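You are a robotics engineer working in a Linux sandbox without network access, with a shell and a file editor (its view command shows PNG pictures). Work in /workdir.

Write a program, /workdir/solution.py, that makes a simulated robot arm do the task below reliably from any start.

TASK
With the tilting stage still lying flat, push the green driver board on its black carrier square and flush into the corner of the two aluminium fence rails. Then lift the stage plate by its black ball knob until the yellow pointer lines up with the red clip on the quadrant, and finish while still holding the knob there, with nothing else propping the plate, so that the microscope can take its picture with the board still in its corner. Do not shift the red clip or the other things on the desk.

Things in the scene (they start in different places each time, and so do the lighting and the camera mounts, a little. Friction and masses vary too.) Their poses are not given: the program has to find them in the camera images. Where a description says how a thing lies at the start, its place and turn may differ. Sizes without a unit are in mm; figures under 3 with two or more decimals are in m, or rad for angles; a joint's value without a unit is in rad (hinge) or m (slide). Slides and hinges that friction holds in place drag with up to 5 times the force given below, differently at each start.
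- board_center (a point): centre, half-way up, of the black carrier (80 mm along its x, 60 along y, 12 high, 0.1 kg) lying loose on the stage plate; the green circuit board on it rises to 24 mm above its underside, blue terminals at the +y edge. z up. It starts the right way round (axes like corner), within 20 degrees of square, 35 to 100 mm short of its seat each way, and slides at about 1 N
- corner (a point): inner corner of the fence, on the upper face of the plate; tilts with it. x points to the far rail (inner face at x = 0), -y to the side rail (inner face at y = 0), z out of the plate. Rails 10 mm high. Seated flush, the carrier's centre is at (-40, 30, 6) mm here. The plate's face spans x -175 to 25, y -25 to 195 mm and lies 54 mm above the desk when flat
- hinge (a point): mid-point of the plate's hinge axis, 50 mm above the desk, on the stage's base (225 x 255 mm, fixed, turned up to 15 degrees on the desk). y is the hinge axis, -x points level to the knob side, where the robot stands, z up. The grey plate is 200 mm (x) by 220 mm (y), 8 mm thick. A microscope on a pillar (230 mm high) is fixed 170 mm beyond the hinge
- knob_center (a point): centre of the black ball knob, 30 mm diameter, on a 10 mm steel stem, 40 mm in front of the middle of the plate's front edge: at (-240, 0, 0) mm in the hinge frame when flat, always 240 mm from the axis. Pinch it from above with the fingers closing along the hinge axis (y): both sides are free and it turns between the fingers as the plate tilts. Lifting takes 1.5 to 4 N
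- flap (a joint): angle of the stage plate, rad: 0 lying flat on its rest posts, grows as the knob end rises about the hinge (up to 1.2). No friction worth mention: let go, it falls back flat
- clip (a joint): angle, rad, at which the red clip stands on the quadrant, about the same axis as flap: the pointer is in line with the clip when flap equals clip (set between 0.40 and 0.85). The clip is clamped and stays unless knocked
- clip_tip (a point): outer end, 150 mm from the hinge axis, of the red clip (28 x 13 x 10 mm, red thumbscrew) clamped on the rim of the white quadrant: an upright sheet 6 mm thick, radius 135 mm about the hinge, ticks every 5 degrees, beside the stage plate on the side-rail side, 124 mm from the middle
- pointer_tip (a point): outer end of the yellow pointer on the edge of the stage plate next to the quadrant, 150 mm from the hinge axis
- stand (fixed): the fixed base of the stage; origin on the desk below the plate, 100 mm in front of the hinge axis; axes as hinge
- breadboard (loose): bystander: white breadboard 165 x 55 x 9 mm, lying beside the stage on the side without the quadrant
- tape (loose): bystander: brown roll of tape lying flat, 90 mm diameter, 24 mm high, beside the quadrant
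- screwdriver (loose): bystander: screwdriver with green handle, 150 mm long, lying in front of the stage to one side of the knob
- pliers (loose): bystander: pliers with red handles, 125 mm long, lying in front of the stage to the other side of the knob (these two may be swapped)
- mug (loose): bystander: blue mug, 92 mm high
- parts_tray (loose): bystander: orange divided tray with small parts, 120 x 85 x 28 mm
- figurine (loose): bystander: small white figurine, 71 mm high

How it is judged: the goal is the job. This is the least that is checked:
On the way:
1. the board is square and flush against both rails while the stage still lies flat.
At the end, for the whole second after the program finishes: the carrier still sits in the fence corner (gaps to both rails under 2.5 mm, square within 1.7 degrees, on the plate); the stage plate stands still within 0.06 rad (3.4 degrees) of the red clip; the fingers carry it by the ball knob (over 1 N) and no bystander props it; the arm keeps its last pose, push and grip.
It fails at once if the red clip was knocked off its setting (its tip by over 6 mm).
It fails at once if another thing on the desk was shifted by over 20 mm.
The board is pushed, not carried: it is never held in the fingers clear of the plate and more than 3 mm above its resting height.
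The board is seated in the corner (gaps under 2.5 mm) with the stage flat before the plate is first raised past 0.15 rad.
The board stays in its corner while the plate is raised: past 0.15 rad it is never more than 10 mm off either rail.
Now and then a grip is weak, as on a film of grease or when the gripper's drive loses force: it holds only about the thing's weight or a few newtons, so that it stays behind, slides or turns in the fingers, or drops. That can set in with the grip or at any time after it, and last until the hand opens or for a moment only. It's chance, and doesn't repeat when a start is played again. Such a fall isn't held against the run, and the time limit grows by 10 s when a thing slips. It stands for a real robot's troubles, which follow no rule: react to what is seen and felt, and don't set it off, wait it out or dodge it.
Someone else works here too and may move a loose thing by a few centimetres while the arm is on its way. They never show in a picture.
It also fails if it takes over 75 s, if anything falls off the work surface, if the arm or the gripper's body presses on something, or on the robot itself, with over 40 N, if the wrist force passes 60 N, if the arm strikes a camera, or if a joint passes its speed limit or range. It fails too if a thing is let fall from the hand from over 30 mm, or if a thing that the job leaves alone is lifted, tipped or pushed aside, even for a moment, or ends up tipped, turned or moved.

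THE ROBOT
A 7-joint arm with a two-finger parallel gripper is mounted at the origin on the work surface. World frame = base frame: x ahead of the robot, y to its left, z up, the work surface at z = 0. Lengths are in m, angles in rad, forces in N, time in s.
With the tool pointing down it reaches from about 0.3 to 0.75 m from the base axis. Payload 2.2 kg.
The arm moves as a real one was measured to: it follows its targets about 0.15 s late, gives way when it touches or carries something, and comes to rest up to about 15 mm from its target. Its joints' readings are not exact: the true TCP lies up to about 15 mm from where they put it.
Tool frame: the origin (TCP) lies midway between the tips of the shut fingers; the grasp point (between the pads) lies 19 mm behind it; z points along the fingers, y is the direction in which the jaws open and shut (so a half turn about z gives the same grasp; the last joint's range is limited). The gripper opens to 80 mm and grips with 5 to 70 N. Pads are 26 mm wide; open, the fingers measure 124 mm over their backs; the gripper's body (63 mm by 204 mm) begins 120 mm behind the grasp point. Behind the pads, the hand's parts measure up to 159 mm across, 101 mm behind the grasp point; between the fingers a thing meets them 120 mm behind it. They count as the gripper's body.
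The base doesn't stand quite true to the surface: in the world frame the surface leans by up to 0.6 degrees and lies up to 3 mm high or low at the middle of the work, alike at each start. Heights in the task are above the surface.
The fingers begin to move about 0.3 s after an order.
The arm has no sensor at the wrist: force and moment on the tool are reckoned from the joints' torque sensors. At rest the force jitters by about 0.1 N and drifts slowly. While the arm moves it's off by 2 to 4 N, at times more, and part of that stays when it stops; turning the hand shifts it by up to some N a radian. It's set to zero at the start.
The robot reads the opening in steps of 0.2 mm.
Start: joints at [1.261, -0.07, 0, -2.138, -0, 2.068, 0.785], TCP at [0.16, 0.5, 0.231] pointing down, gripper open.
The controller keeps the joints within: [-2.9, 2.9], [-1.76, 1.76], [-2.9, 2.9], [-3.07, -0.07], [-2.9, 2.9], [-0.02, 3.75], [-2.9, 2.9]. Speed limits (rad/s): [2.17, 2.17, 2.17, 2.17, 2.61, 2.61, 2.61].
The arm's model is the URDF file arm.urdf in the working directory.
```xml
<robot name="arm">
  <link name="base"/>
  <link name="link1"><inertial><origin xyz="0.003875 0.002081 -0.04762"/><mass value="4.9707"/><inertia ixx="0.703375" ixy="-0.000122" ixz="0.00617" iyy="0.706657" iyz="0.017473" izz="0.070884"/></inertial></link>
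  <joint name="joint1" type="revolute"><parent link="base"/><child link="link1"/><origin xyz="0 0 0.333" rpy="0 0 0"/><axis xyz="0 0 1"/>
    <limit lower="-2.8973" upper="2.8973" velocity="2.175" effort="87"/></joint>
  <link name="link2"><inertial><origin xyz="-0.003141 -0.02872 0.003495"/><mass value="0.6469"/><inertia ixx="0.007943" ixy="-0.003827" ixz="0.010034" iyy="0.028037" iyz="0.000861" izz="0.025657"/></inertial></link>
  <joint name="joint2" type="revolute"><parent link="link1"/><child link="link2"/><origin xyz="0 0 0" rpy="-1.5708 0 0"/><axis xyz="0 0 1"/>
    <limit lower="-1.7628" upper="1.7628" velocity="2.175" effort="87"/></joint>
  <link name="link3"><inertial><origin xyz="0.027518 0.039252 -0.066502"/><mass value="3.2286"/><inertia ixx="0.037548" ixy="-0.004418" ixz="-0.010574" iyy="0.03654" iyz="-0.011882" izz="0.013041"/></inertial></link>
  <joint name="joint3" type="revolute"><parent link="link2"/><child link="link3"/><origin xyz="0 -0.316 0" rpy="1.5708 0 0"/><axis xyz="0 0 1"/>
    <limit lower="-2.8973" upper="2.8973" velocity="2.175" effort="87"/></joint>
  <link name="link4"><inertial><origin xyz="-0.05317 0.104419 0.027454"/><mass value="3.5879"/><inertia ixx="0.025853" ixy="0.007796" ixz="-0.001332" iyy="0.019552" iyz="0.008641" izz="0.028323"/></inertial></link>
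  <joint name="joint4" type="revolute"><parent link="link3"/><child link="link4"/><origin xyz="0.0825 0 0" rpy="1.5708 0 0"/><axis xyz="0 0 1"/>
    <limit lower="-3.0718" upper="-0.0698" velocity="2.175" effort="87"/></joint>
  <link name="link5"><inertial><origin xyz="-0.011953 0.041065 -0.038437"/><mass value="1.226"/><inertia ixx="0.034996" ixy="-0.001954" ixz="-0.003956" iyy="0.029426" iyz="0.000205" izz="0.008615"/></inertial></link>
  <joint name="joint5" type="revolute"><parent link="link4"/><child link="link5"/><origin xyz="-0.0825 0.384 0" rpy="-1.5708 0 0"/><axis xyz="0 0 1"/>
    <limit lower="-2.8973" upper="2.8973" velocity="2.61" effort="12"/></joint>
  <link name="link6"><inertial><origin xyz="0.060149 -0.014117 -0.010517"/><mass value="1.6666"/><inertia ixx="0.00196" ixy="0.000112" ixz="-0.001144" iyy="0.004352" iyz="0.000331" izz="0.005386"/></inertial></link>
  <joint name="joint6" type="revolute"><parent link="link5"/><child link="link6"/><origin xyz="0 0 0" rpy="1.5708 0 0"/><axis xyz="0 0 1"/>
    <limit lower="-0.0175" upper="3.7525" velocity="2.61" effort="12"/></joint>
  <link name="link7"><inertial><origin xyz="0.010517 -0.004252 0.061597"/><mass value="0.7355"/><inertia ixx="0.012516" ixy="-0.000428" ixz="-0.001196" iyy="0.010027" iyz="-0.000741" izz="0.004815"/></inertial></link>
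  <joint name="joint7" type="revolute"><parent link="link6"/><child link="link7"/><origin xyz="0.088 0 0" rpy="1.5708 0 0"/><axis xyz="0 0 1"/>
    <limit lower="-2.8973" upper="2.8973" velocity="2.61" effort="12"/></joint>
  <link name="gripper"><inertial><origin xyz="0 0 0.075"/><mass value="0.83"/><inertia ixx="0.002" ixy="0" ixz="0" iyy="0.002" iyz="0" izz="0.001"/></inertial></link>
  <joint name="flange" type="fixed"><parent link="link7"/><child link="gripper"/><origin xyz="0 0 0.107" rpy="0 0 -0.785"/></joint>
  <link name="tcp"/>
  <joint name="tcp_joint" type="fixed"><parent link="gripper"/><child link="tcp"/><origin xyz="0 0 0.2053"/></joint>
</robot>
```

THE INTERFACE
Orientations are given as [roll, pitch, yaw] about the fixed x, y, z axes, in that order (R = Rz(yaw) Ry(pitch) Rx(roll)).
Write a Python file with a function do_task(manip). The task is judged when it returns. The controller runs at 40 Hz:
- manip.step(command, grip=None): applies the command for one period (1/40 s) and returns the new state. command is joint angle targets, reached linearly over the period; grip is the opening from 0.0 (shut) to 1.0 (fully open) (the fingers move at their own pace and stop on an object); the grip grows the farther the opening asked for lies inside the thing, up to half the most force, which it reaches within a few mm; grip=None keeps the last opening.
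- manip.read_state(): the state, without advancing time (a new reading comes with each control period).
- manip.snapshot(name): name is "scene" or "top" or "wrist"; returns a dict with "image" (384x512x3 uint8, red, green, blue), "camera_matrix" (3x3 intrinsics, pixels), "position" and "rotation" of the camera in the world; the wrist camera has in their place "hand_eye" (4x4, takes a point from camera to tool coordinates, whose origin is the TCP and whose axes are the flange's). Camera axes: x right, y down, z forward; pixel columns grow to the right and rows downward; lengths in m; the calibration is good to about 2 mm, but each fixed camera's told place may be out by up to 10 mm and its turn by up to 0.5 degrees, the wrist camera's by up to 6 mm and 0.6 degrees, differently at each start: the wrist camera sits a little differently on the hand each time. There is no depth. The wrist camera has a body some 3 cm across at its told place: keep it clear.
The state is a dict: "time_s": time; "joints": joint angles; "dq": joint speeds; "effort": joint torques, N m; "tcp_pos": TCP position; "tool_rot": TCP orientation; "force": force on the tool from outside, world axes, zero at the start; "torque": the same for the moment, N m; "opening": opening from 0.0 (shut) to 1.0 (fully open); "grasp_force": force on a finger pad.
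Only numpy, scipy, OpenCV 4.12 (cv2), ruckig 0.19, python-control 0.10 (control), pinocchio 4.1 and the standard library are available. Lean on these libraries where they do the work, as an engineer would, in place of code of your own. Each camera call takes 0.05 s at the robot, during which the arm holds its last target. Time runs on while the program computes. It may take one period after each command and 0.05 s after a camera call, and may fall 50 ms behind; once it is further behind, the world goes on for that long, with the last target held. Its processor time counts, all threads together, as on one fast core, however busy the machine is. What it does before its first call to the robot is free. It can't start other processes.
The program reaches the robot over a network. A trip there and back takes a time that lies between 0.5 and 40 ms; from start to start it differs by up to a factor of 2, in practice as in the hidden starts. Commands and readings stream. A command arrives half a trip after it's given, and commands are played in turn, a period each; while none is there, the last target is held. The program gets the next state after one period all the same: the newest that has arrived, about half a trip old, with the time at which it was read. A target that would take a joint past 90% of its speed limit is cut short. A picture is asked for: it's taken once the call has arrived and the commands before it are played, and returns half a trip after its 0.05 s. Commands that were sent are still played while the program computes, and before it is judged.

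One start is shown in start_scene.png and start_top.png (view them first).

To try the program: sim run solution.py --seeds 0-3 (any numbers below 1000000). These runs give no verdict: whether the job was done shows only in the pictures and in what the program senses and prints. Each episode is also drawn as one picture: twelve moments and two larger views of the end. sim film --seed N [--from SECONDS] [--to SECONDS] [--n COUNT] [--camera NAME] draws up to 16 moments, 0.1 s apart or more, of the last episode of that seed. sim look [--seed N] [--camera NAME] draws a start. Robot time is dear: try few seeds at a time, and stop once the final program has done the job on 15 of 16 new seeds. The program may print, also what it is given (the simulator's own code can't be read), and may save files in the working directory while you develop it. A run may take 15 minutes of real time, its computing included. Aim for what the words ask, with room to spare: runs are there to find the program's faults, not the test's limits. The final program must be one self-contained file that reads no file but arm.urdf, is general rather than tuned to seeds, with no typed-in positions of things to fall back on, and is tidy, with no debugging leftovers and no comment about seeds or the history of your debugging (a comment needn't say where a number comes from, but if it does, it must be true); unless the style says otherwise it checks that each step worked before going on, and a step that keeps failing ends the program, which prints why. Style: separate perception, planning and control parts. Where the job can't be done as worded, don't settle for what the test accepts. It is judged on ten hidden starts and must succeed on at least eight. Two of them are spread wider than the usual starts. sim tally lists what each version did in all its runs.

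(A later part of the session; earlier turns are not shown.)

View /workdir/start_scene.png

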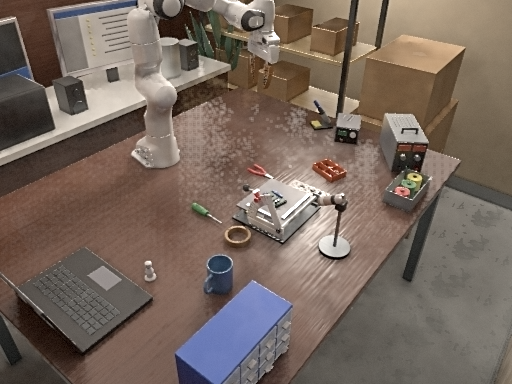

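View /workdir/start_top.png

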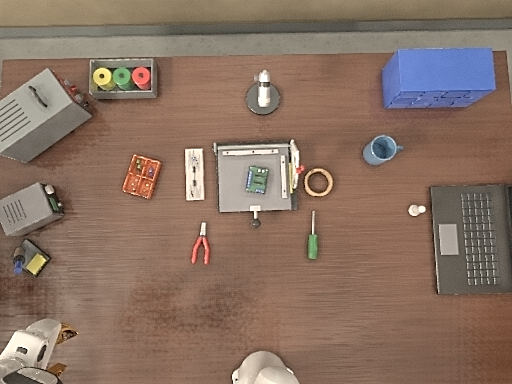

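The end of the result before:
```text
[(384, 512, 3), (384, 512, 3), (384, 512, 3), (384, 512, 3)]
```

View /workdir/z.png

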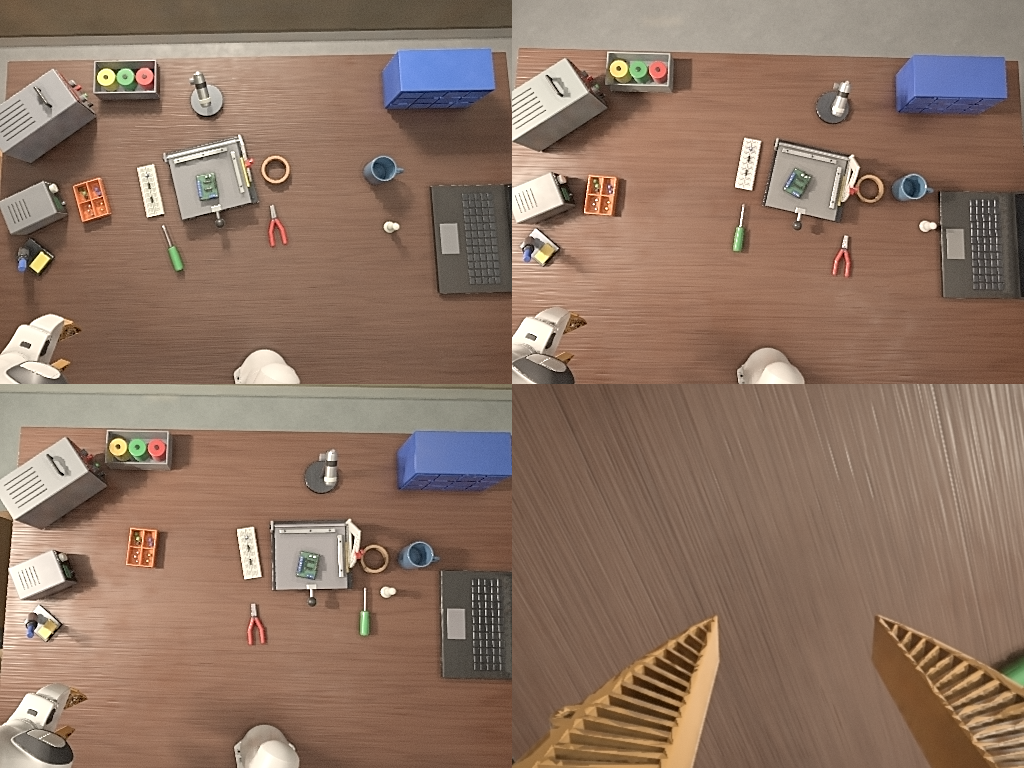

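```bash
cd /workdir; mkdir -p data dev; cat > dev/p0.py <<'E'
import numpy as np, pickle
def do_task(m):
    np.set_printoptions(precision=4,suppress=True)
    print(m.read_state())
    for n in ("top","scene","wrist"):
        s=m.snapshot(n)
        print(n,{k:np.array(v) for k,v in s.items() if k!='image'})
E
sim run dev/p0.py --seeds 0; sim tally; ls . pics
```

```text
seed 0: ran (1.51 s)
  peaks (forces smoothed over 0.04 s; joint_speed as a share of its limit): {'wrist_N': 0.03, 'joint_speed': 0.0}
  printed:
    {'time_s': 0.0, 'joints': array([ 1.261 , -0.0709,  0.    , -2.1401, -0.    ,  2.068 ,  0.785 ]), 'dq': array([-0.0022, -0.0011, -0.002 , -0.0001,  0.0009,  0.0033,  0.0003]), 'effort': array([ -0.2452, -27.9207,  -0.2906,  22.9311,   0.559 ,   2.4563,
             0.0989]), 'tcp_pos': array([0.1598, 0.4993, 0.2306]), 'tool_rot': array([3.1416, 0.0012, 1.261 ]), 'force': array([0., 0., 0.]), 'torque': array([-0.0017, -0.0011, -0.0026]), 'grasp_force': 0.0, 'opening': 1.0004347826086957}
    top {'camera_matrix': array([[405.0369,   0.    , 255.7369],
           [  0.    , 405.0369, 187.3362],
           [  0.    ,   0.    ,   1.    ]]), 'position': array([0.4337, 0.0043, 1.2859]), 'rotation': array([-3.0303,  0.0045, -1.581 ])}
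    scene {'camera_matrix': array([[441.6877,   0.    , 259.3259],
           [  0.    , 441.6877, 184.4101],
           [  0.    ,   0.    ,   1.    ]]), 'position': array([ 1.3384, -1.0642,  1.0339]), 'rotation': array([-2.1682,  0.0002,  0.6262])}
    wrist {'camera_matrix': array([[385.3846,   0.    , 254.8303],
           [  0.    , 385.3846, 195.3643],
           [  0.    ,   0.    ,   1.    ]]), 'hand_eye': array([[-0.0001, -0.9625, -0.2713,  0.0812],
           [ 1.    ,  0.0002, -0.0008, -0.0187],
           [ 0.0008, -0.2713,  0.9625, -0.1868],
           [ 0.    ,  0.    ,  0.    ,  1.    ]])}
1 run
version 1, dev/p0.py: 1 runs, on seeds 0; peak wrist force 0 N, highest fall 0 mm, largest shift of a thing to be left alone 0 mm
The program as it stands hasn't run.
.:
arm.urdf
data
dev
pics
start_scene.png
start_top.png
z.png

pics:
look_1.png
look_2.png
look_3.png
look_4.png
```

```bash
cd /workdir; cat > dev/base.py <<'E'
import numpy as np, cv2, pinocchio as pin, pickle, time
from scipy.spatial.transform import Rotation
DT=0.025
def pose(R=np.eye(3),p=(0,0,0)):
    T=np.eye(4);T[:3,:3]=R;T[:3,3]=p;return T
def rpy(*a): return Rotation.from_euler('xyz',a).as_matrix()
def apply(T,p): return np.asarray(p)@T[:3,:3].T+T[:3,3]
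def coarse(s):
    T=pose(rpy(*s['rotation']),s['position']);K=np.array(s['camera_matrix'])
    res=0.0025
    xs=np.arange(0.2,0.95,res);ys=np.arange(-0.5,0.5,res)
    X,Y=np.meshgrid(xs,ys,indexing='ij')
    P=apply(np.linalg.inv(T),np.stack([X,Y,np.full_like(X,0.054)],-1))@K.T
    uv=(P[...,:2]/P[...,2:]).astype(np.float32)
    im=cv2.remap(s['image'],uv,None,cv2.INTER_LINEAR).astype(np.float32)
    sat=(im.max(2)-im.min(2))/(im.max(2)+10); grey=np.clip(1.5-sat/0.2,0,1).astype(np.float32); lum=im.mean(2)
    g=np.arange(-68,69)*res;U,V=np.meshgrid(g,g,indexing='ij');best=(-9,)
    for yaw in np.radians(np.arange(-30,31,2.)):
        x=np.cos(yaw)*U+np.sin(yaw)*V-0.1;y=-np.sin(yaw)*U+np.cos(yaw)*V
        box=lambda a,b,c,d:((x>a)&(x<b)&(y>c)&(y<d)).astype(np.float32)
        plate=box(-.2,0.01,-.12,.11)
        br=box(-.025,-.013,-.072,.095)+box(-.165,-.037,-.097,-.085)+box(-.2,-.185,-.015,.015)
        br=br-cv2.blur(br,(11,11))
        sc=cv2.matchTemplate(grey,plate,cv2.TM_CCOEFF_NORMED)+cv2.matchTemplate(lum,br,cv2.TM_CCOEFF_NORMED)
        i,j=np.unravel_index(sc.argmax(),sc.shape)
        if sc[i,j]>best[0]:best=(sc[i,j],xs[i+68],ys[j+68],yaw)
    sc,x,y,yaw=best
    return pose(rpy(0,0,yaw),(x+.1*np.cos(yaw),y+.1*np.sin(yaw),.05)),sc
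class Arm:
    def __init__(s,m):
        s.m=m;s.model=pin.buildModelFromUrdf('arm.urdf');s.data=s.model.createData();s.f=s.model.getFrameId('tcp')
        s.st=m.read_state();s.q=np.array(s.st['joints']);s.log=[]
    def fk(s,q):
        pin.framesForwardKinematics(s.model,s.data,np.array(q));return s.data.oMf[s.f].homogeneous.copy()
    def ik(s,T,q):
        q=q.copy()
        for _ in range(50):
            C=s.fk(q);e=np.r_[T[:3,3]-C[:3,3],pin.log3(T[:3,:3]@C[:3,:3].T)]
            if np.abs(e).max()<1e-6:break
            J=pin.computeFrameJacobian(s.model,s.data,q,s.f,pin.LOCAL_WORLD_ALIGNED);k=[0,1,3,4,5,6]
            d=np.linalg.solve(J[:,k],e);q[k]+=d*min(1,.3/np.abs(d).max())
        return q
    def step(s,q,g=None):
        s.q=q;s.st=s.m.step(q,g);s.log.append((q.copy(),s.st))
    def move(s,T,dur,g=None):
        q0=s.q;q1=s.ik(T,q0);n=int(dur/DT)
        for i in range(1,n+1):
            u=i/n;s.step(q0+(q1-q0)*(10*u**3-15*u**4+6*u**5),g)
    def wait(s,t,g=None):
        for i in range(int(t/DT)):s.step(s.q,g)
E
cat dev/base.py > dev/p1.py; cat >> dev/p1.py <<'E'
def do_task(m):
    a=Arm(m);shots=[]
    def snap(n):
        s=m.snapshot(n);s['st']=m.read_state();s['name']=n;shots.append(s);return s
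    S,sc=coarse(snap('top'));snap('scene');print(S,sc)
    for p,yaw,d,g in [((-.12,0,.20),0,2.5,1),((-.12,0,.20),0,.5,0),((-.12,-.03,.12),0,1.5,.5),((-.19,0,.05),0,1.5,.5),((-.065,0.06,.09),1.57,2.5,.6),((-.065,-0.01,.045),1.57,1.5,.6),((-.24,0,.07),0,2.5,.8)]:
        a.move(S@pose(rpy(np.pi,0,yaw),p),d,g);a.wait(1);snap('wrist')
        print(a.st['tcp_pos']-a.fk(a.q)[:3,3],a.st['force'])
    pickle.dump((S,shots,a.log),open('data/p1_%d.pkl'%abs(S[1,3]*1e4),'wb'))
E
sim run dev/p1.py --seeds 1-2; ls data pics
```

```text
seed 1: ran (21.55 s, 0.12 s of it while the program computed)
  peaks (forces smoothed over 0.04 s; joint_speed as a share of its limit): {'wrist_N': 0.85, 'joint_speed': 0.46}
  printed:
    [[ 0.9781476  -0.20791169  0.          0.68781476]
     [ 0.20791169  0.9781476   0.          0.19329117]
     [ 0.          0.          1.          0.05      ]
     [ 0.          0.          0.          1.        ]] 1.120938
    [ 0.00060212 -0.00017309 -0.00159088] [-4.21856856  1.92693855 -0.64404273]
    [ 0.00060263 -0.00018876 -0.00159071] [-4.3986939   2.11811686 -0.25153112]
    [-0.00476924 -0.00111649  0.00058336] [-1.59705057  1.03969296  1.03229497]
    [-0.00023424 -0.00221376 -0.00397382] [-2.21027483  0.83266271  1.33986405]
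    [ 0.00073215 -0.00084685 -0.00025113] [1.41225904 1.78531985 0.51120522]
    [-0.00441506 -0.00059796  0.00137474] [-0.58571682  2.12395025 -0.49161937]
    [-0.00051443 -0.00269417 -0.00367104] [-1.10724668 -0.34778418 -0.20189304]
seed 2: ran (21.62 s, 0.12 s of it while the program computed)
  peaks (forces smoothed over 0.04 s; joint_speed as a share of its limit): {'wrist_N': 1.32, 'joint_speed': 0.5}
  printed:
    [[ 0.9781476   0.20791169  0.          0.69281476]
     [-0.20791169  0.9781476  -0.         -0.13579117]
     [-0.          0.          1.          0.05      ]
     [ 0.          0.          0.          1.        ]] 1.0400265
    [ 6.81485199e-04  8.81207162e-05 -1.62324186e-03] [-0.26459301 -2.2927244  -0.24053804]
    [ 6.80031950e-04  8.26793477e-05 -1.62414747e-03] [ 0.14887732 -2.29374163  0.4266678 ]
    [-0.00458425  0.00165713  0.00060603] [-2.36733422 -0.76907136  1.33731441]
    [-0.00115076 -0.00152617 -0.00396678] [-2.17829766 -2.37698408  0.73121315]
    [ 0.00045502 -0.00057007 -0.0002933 ] [-1.24559824 -1.97066518 -0.15120691]
    [-0.00411202  0.00193874  0.00141579] [-0.15937132  0.95309078  0.88572226]
    [-0.00164765 -0.00181719 -0.00365418] [ 0.05089483 -0.7672609  -0.80152445]
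seed 1 drawn, picture: /workdir/pics/film_3_1.png
seed 2 drawn, picture: /workdir/pics/film_3_2.png
2 run
data:
p1_1357.pkl
p1_1932.pkl

pics:
film_3_1.png
film_3_2.png
look_1.png
look_2.png
look_3.png
look_4.png
```

```bash
cd /workdir; python3 -c "
import cv2, numpy as np,pickle
for n,f in enumerate(['1932','1357']):
  S,sh,log=pickle.load(open(f'data/p1_{f}.pkl','rb'))
  i=[s['image'][...,::-1] for s in sh]
  cv2.imwrite(f'z{n}.png',np.vstack([np.hstack(i[k:k+3]) for k in (0,3,6)]))
  cv2.imwrite(f'y{n}.png',cv2.resize(i[2],None,fx=3,fy=3,interpolation=cv2.INTER_CUBIC))
  print(sh[2]['hand_eye'],sh[2]['camera_matrix'])
"
```

View /workdir/z0.png

View /workdir/z1.png

View /workdir/pics/film_3_1.png

```text
[[-5.42645133e-05 -9.62488304e-01 -2.71323168e-01  8.11500205e-02]
 [ 9.99999703e-01  1.56488905e-04 -7.55126218e-04 -1.86578395e-02]
 [ 7.69259219e-04 -2.71323129e-01  9.62488009e-01 -1.86792574e-01]
 [ 0.00000000e+00  0.00000000e+00  0.00000000e+00  1.00000000e+00]] [[385.38462122   0.         254.83032214]
 [  0.         385.38462122 195.36425872]
 [  0.           0.           1.        ]]
[[-5.42645133e-05 -9.62488304e-01 -2.71323168e-01  8.11535083e-02]
 [ 9.99999703e-01  1.56488905e-04 -7.55126218e-04 -1.86504541e-02]
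 [ 7.69259219e-04 -2.71323129e-01  9.62488009e-01 -1.86792006e-01]
 [ 0.00000000e+00  0.00000000e+00  0.00000000e+00  1.00000000e+00]] [[385.38462122   0.         254.83032214]
 [  0.         385.38462122 195.36425872]
 [  0.           0.           1.        ]]
```

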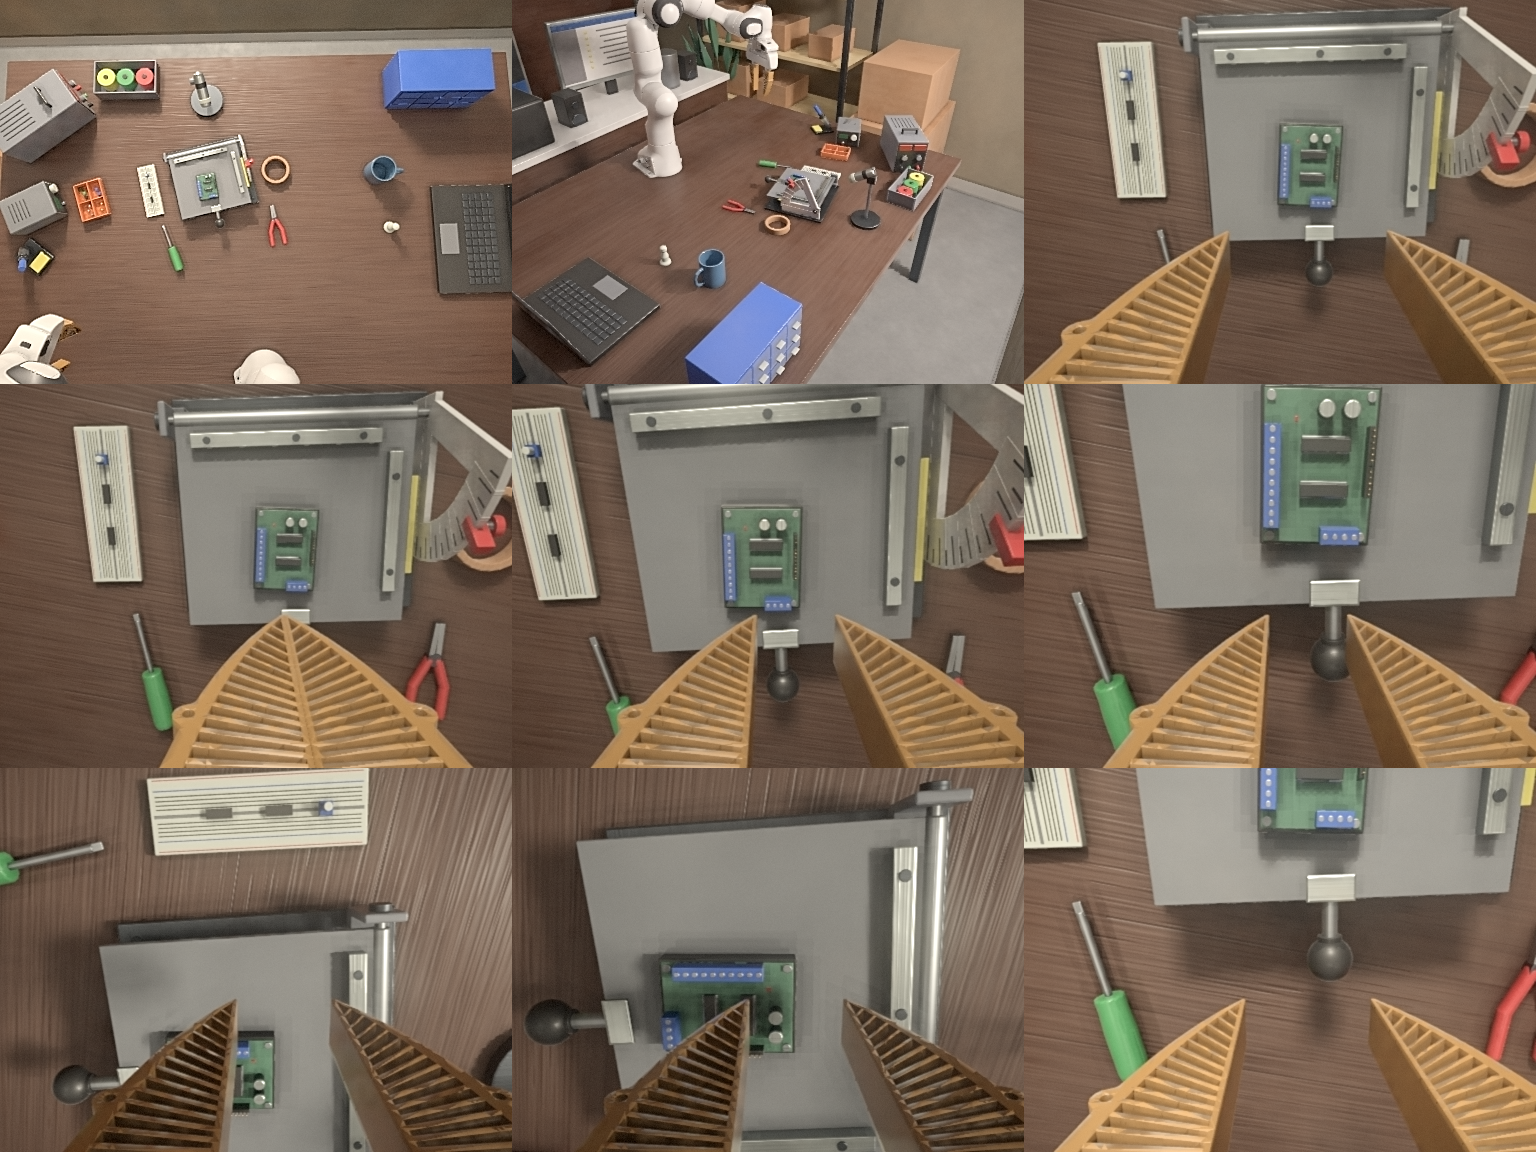

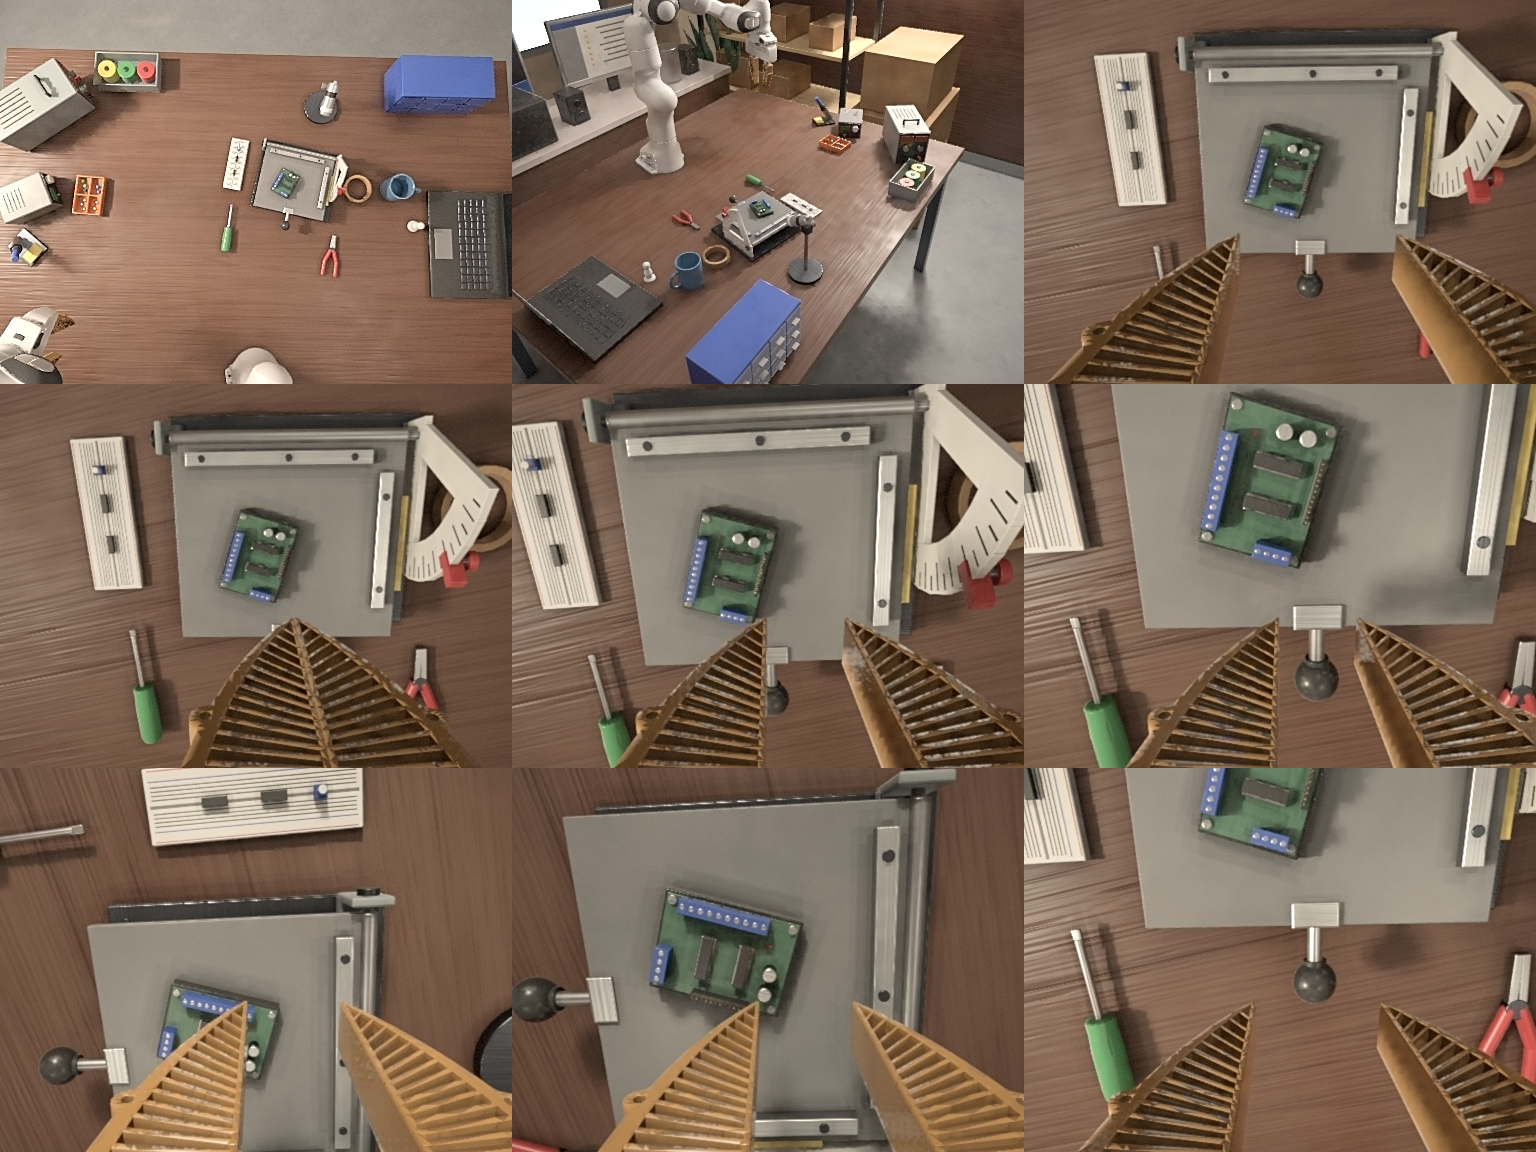

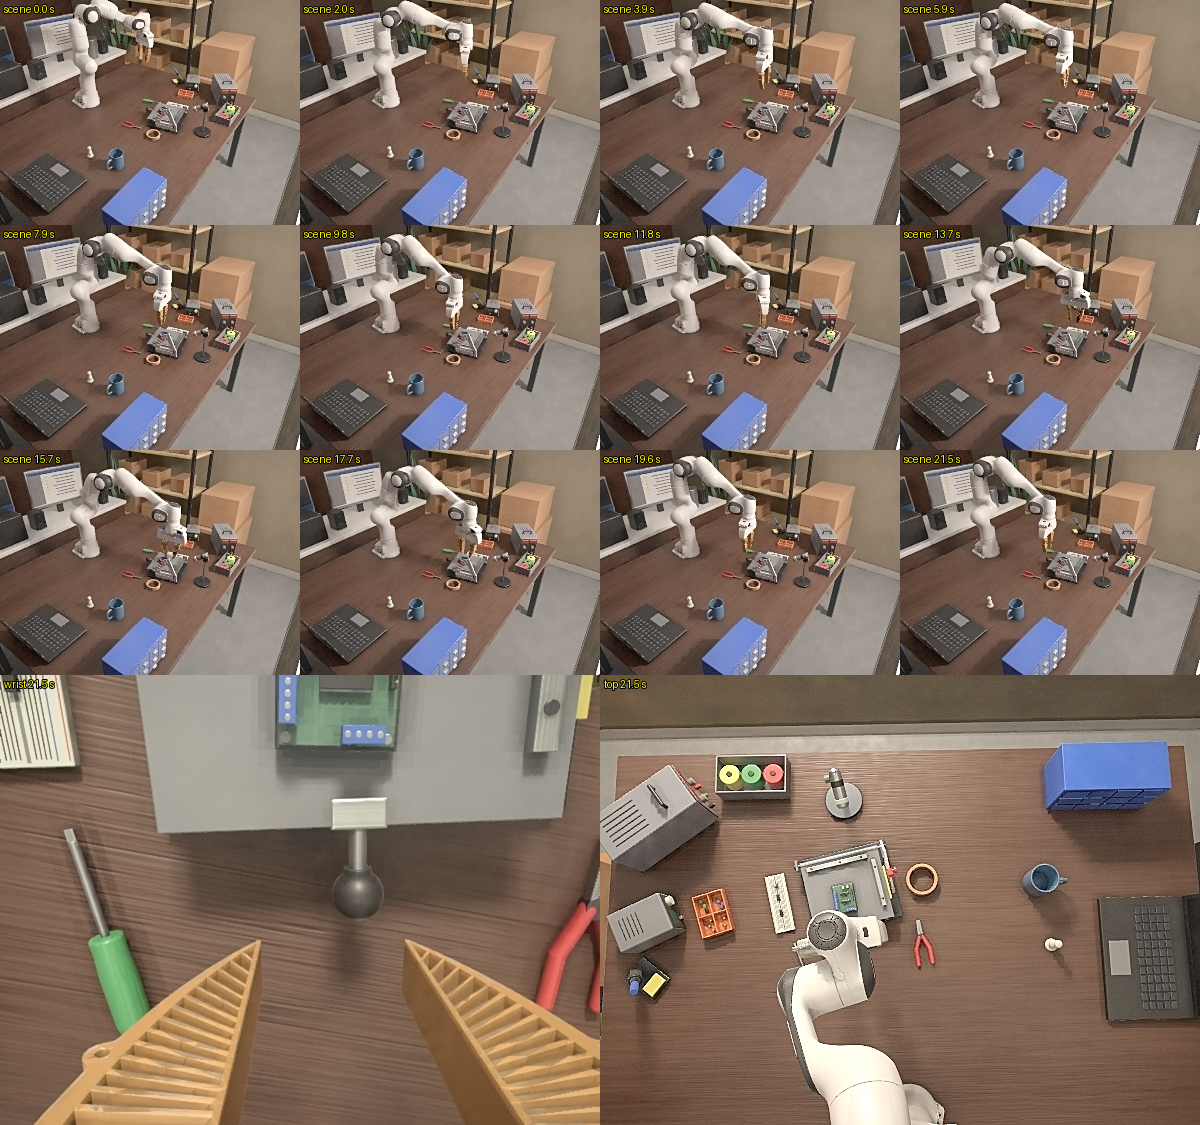

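```bash
cd /workdir; python3 -c "import matplotlib" ; cat > dev/plot.py <<'E'
import numpy as np,cv2
def plot(t,rows,fn,W=1500,H=150):
    out=[]
    for name,ys in rows:
        im=np.full((H,W,3),255,np.uint8);ys=np.array(ys).reshape(len(t),-1);lo,hi=np.nanmin(ys),np.nanmax(ys)+1e-9
        X=lambda t:(t-t0)/(t1-t0)*(W-1);t0,t1=t[0],t[-1];Y=lambda y:H-5-(y-lo)/(hi-lo)*(H-10)
        for s in range(int(t0)+1,int(t1)+1):
            cv2.line(im,(int(X(s)),0),(int(X(s)),H),(225,225,225));cv2.putText(im,str(s),(int(X(s)),H-3),0,.35,(90,90,90))
        cv2.line(im,(0,int(Y(0))),(W,int(Y(0))),(150,150,150))
        for k in range(ys.shape[1]):
            cv2.polylines(im,[np.c_[X(np.array(t)),Y(ys[:,k])].astype(np.int32)],False,[(0,0,220),(0,150,0),(220,0,0),(0,0,0)][k%4],1,cv2.LINE_AA)
        cv2.putText(im,f'{name} [{lo:.4g},{hi:.4g}]',(3,13),0,.5,(0,0,0));im[-1]=0;out.append(im)
    cv2.imwrite(fn,np.vstack(out))
E
python3 -c "
import sys;sys.path.insert(0,'dev')
from plot import *;import pickle
S,sh,log=pickle.load(open('data/p1_1932.pkl','rb'))
t=np.array([s['time_s'] for q,s in log]);c=np.array([q for q,s in log]);m=np.array([s['joints'] for q,s in log])
cd=np.array([np.interp(t-.13,t,c[:,j]) for j in range(7)]).T
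v=np.gradient(c,axis=0)*40
plot(t,[(f'j{j+1}',np.c_[m[:,j]-cd[:,j],np.clip(v[:,j],-.5,.5)*.02]) for j in range(7)]+[('F',[s['force'] for q,s in log])],'z.png')
S2,sh2,log=pickle.load(open('data/p1_1357.pkl','rb'))
a=np.hstack([sh[5]['image'][0:300,200:400],sh2[5]['image'][0:300,150:350]])
cv2.imwrite('z0.png',cv2.resize(a[...,::-1],None,fx=4,fy=4,interpolation=cv2.INTER_CUBIC))
"
```

View /workdir/z.png

View /workdir/z0.png

View /workdir/y1.png

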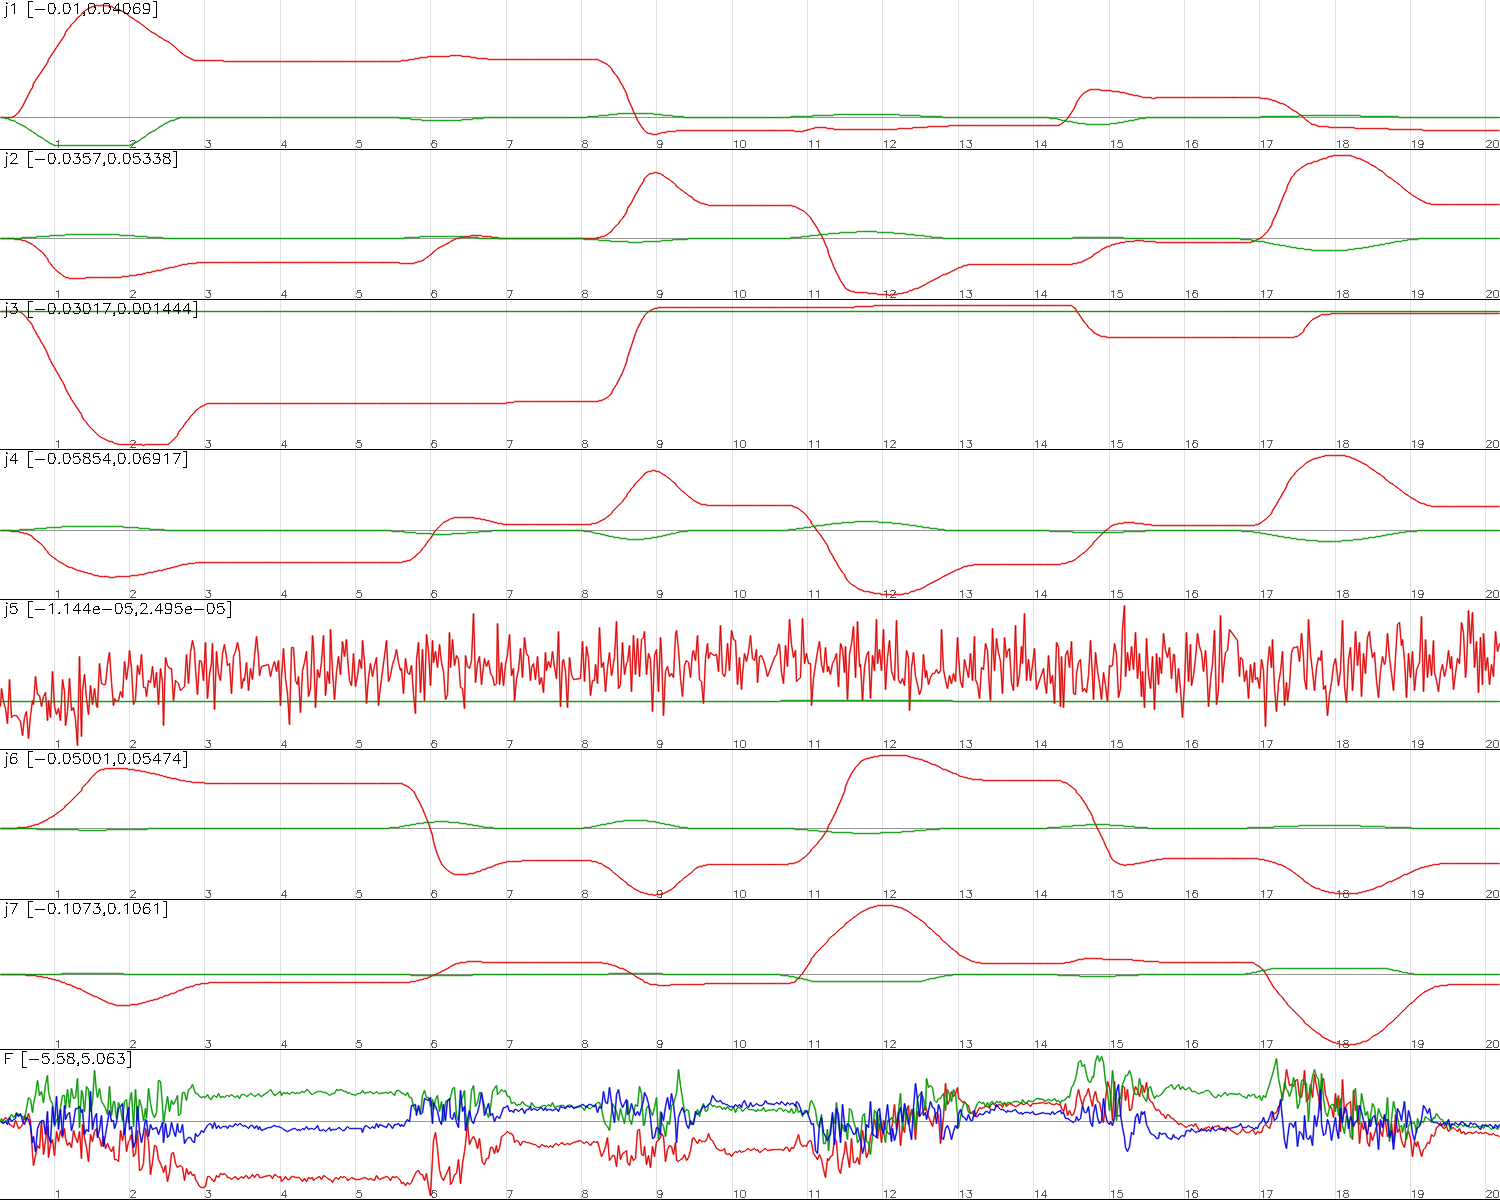

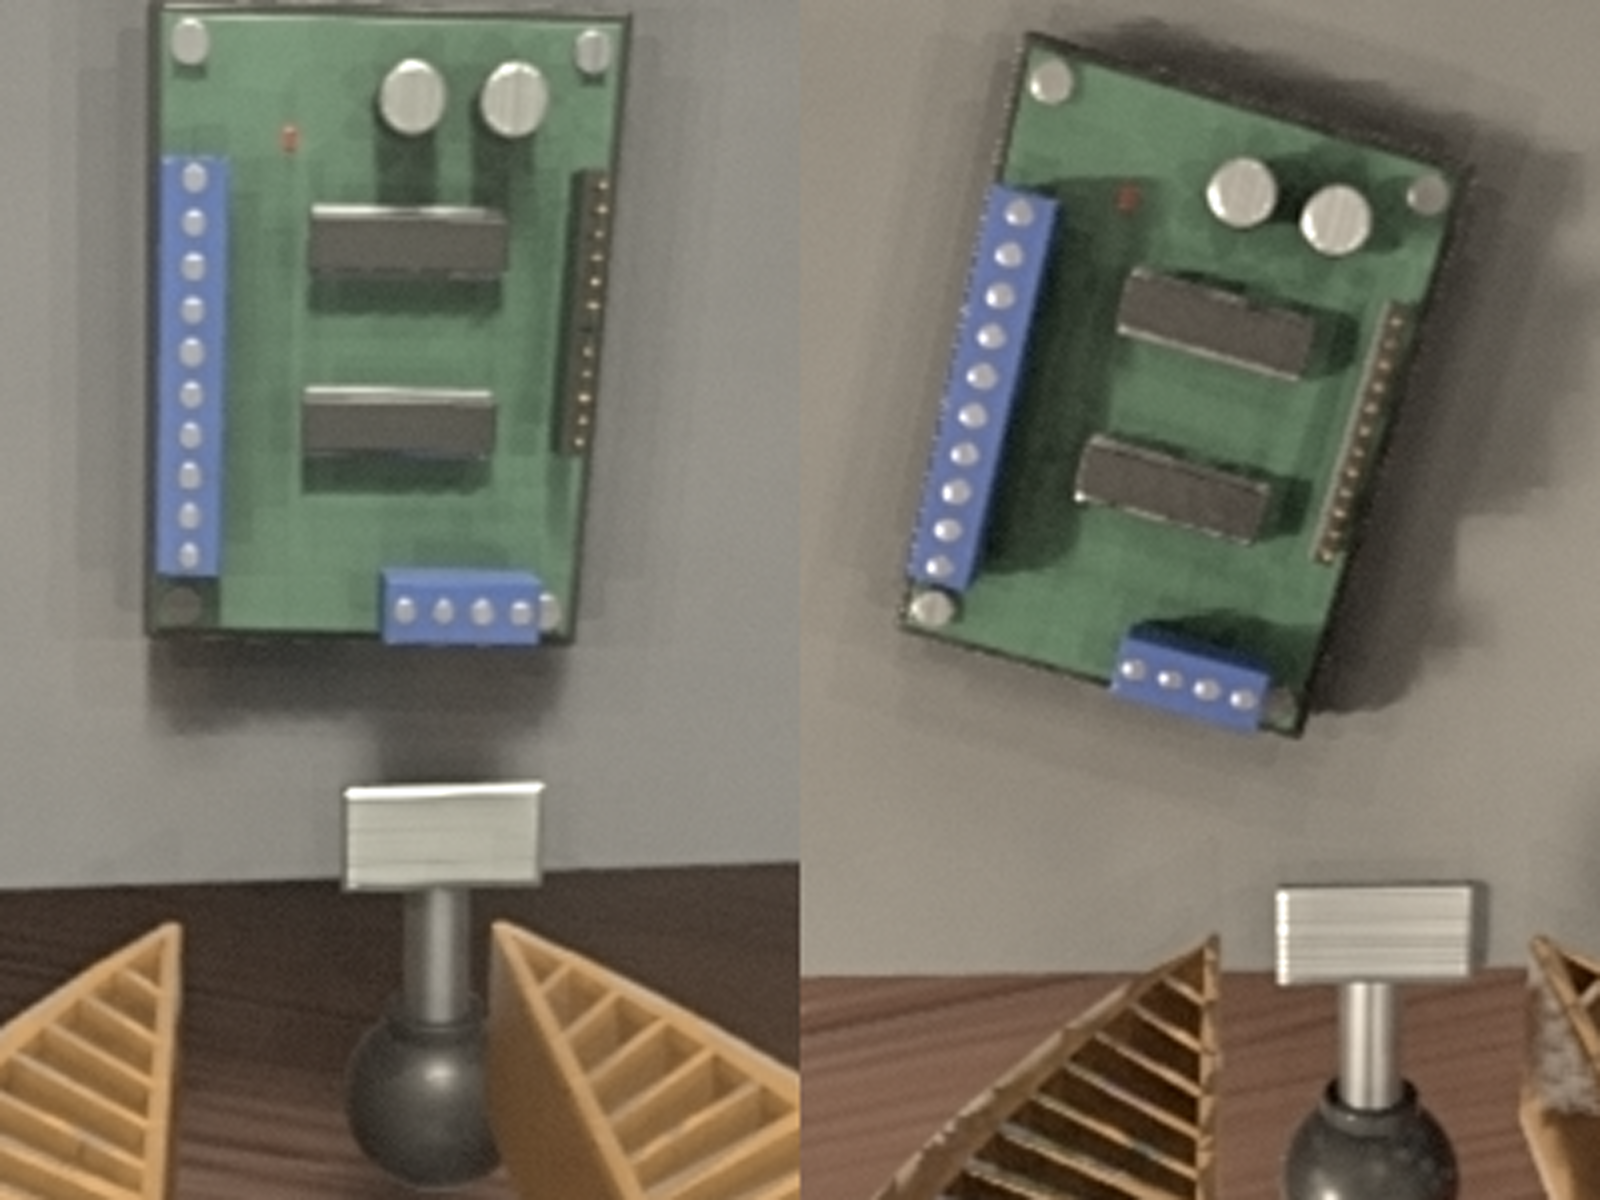

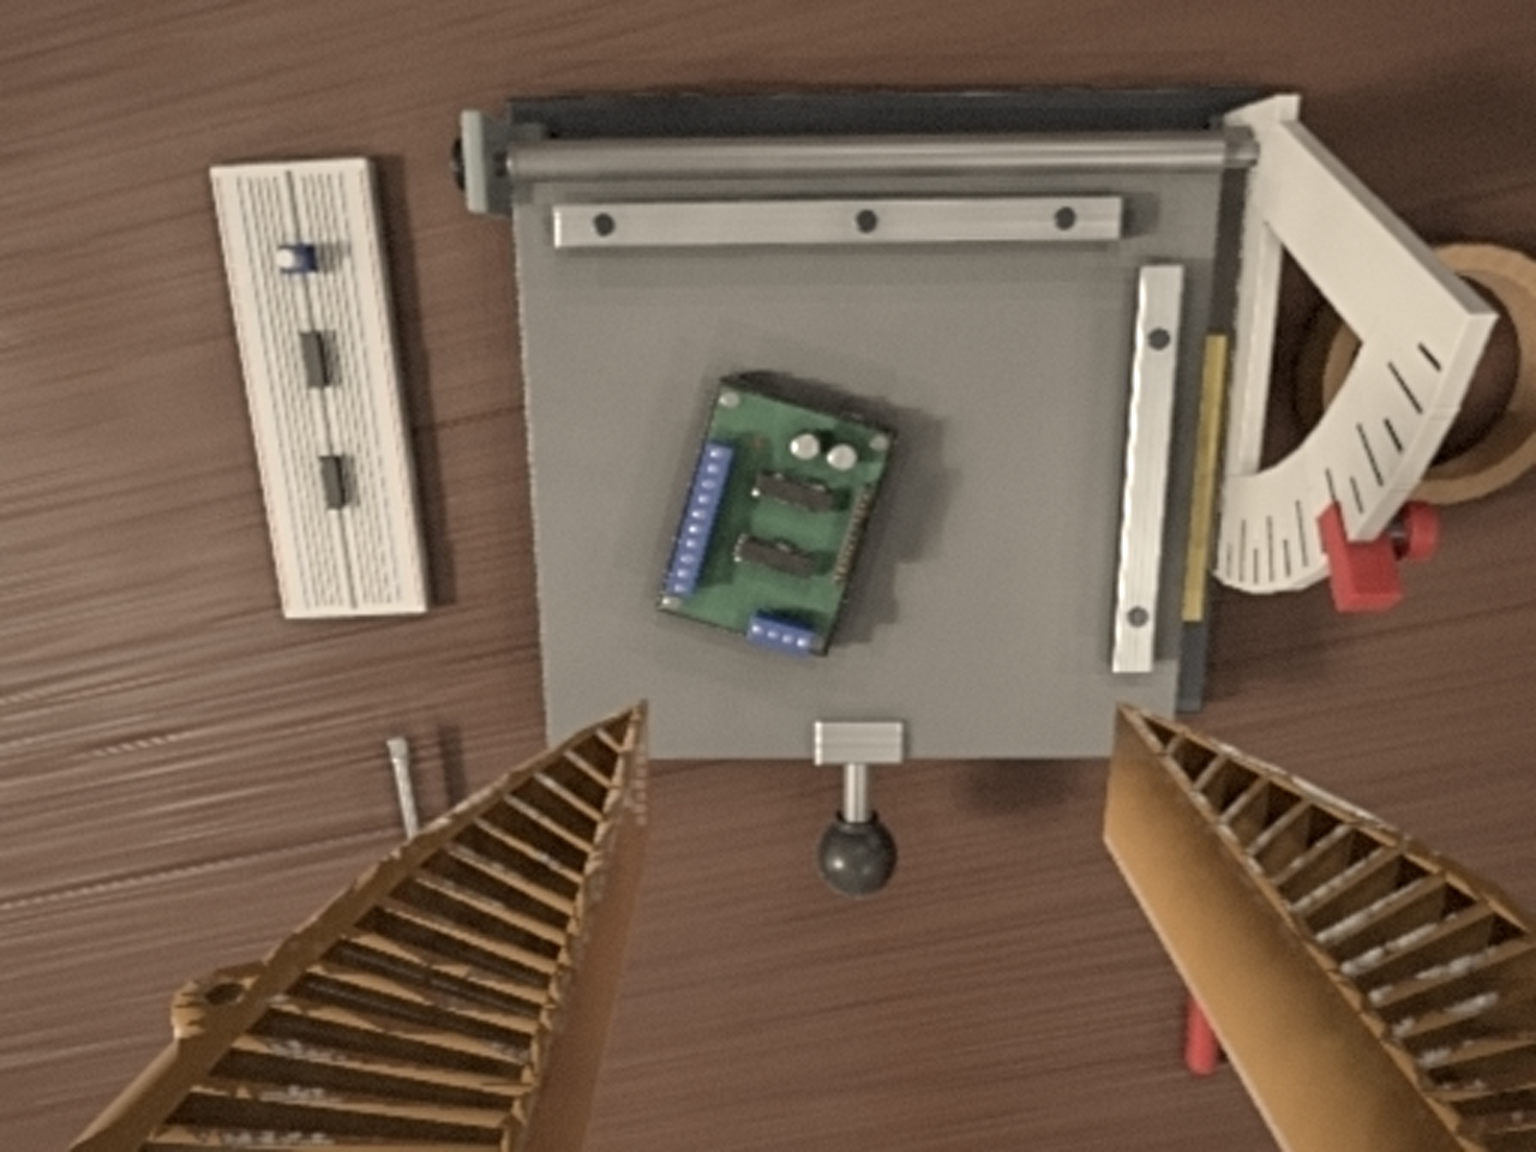

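```bash
cd /workdir; cat > dev/geo.py <<'E'
import sys;sys.path.insert(0,'dev')
from base import *
from scipy.optimize import least_squares
np.set_printoptions(precision=1,suppress=True)
S,sh,log=pickle.load(open('data/p1_1357.pkl','rb'))
s=sh[2];K=np.array(s['camera_matrix'])
C0=np.linalg.inv(S)@pose(rpy(*s['st']['tool_rot']),s['st']['tcp_pos'])@s['hand_eye']
def back(C,uv,z):
    uv=(np.array(uv)+.5)/3-.5
    d=C[:3,:3]@np.linalg.solve(K,[*uv,1]);return (C[:3,3]+d*(z-C[2,3])/d[2])*1e3
cam=lambda x:C0@pose(Rotation.from_rotvec(x[:3]).as_matrix(),x[3:])
def r(x):
    C=cam(x)
    return np.r_[back(C,(516,250),.004)[1]-110,back(C,(547,735),.004)[1]-110,back(C,(1220,200),.004)[1]+110,back(C,(1176,700),.004)[1]+110,
     back(C,(660,758),.004)[0]+200,back(C,(1100,758),.004)[0]+200,back(C,(857,856),0)[:2]-(-240,0),back(C,(560,247),.014)[0]+25,back(C,(1115,239),.014)[0]+25,x[:3]*30]
x=least_squares(r,np.zeros(6)).x;print(x*1e3,r(x));C=cam(x)
for n,uv,z in [('screw',(603,223),.0145),('screw',(866,220),.0145),('screw',(1065,217),.0145),('screw',(1158,338),.0145),('screw',(1137,616),.0145),
 ('far',(555,207),.014),('far',(557,247),.014),('far',(1121,198),.014),('far',(1119,239),.014),('side',(1141,266),.014),('side',(1183,265),.014),('side',(1113,671),.014),('side',(1151,671),.014),
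 ('br',(815,722),.008),('br',(902,722),.008),('br',(815,764),.008),('br',(901,764),.008),('ptr',(1207,335),.004),('ptr',(1227,335),.004),('ptr',(1183,620),.004),('ptr',(1202,620),.004)]:print(n,back(C,uv,z))
def rect(im,C,z,x0,x1,y0,y1,res):
    X,Y=np.meshgrid(np.arange(x1,x0,-res),np.arange(y1,y0,-res),indexing='ij')
    P=apply(np.linalg.inv(C),np.stack([X,Y,0*X+z],-1))@K.T
    return cv2.remap(im,(P[...,:2]/P[...,2:]).astype(np.float32),None,cv2.INTER_CUBIC)
pts=[back(C,uv,.0176)[:2] for uv in [(722,384),(892,432),(824,650),(661,606)]]
print(pts,[np.linalg.norm(pts[i]-pts[i-1]) for i in range(4)])
c=np.mean(pts,0);ex=pts[0]+pts[1]-pts[2]-pts[3];ex/=np.linalg.norm(ex);R=np.array([ex,[-ex[1],ex[0]]])
for uv in [(706,443),(730,448),(667,590),(690,597),(753,619),(813,637),(807,655),(748,637),(866,490),(838,582)]:print(R@(back(C,uv,.027)[:2]-c))
E
python3 dev/geo.py
python3 -c "
import cv2, numpy as np,pickle
o=[]
for n,f in enumerate(['1932','1357']):
  S,sh,log=pickle.load(open(f'data/p1_{f}.pkl','rb'))
  o.append(np.hstack([sh[2]['image'][115:215,432:],sh[4]['image'][115:215,432:]]))
cv2.imwrite('z.png',cv2.resize(np.hstack(o)[...,::-1],None,fx=5,fy=5,interpolation=cv2.INTER_CUBIC))
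"
```

View /workdir/z.png

```text
[ -8.3 -22.1  17.7  -4.8  -8.1   0.8] [ 0.1  0.1 -0.1  0.   0.5 -0.  -0.2 -0.1 -0.4  0.1 -0.2 -0.7  0.5]
screw [-18.5  80.6  14.5]
screw [-18.5   0.3  14.5]
screw [-18.3 -60.1  14.5]
screw [-54.5 -90.9  14.5]
screw [-144.7  -91.    14.5]
far [-13.7  95.1  14. ]
far [-25.4  95.2  14. ]
far [-13.  -76.7  14. ]
far [-24.9 -76.9  14. ]
side [-32.9 -84.2  14. ]
side [-32.7 -97.   14. ]
side [-164.1  -84.5   14. ]
side [-164.2  -97.2   14. ]
br [-184.5   15.5    8. ]
br [-184.6  -14.7    8. ]
br [-200.2   15.5    8. ]
br [-200.3  -14.7    8. ]
ptr [ -54.3 -109.7    4. ]
ptr [ -54.4 -116.1    4. ]
ptr [-149.4 -110.     4. ]
ptr [-149.4 -116.4    4. ]
[array([-67.2,  45. ]), array([-82.7,  -8.5]), array([-155. ,   12.7]), array([-139.5,   66.6])] [np.float64(75.44513511454566), np.float64(55.68449308462273), np.float64(75.4031884784531), np.float64(56.015012326779456)]
[19.7 27.6]
[20.2 20. ]
[-29.3  27.2]
[-29.5  19.6]
[-31.   -1.9]
[-31.4 -22.1]
[-37.8 -22. ]
[-37.3  -2. ]
[ 19.3 -24.3]
[-11.5 -24.6]
```

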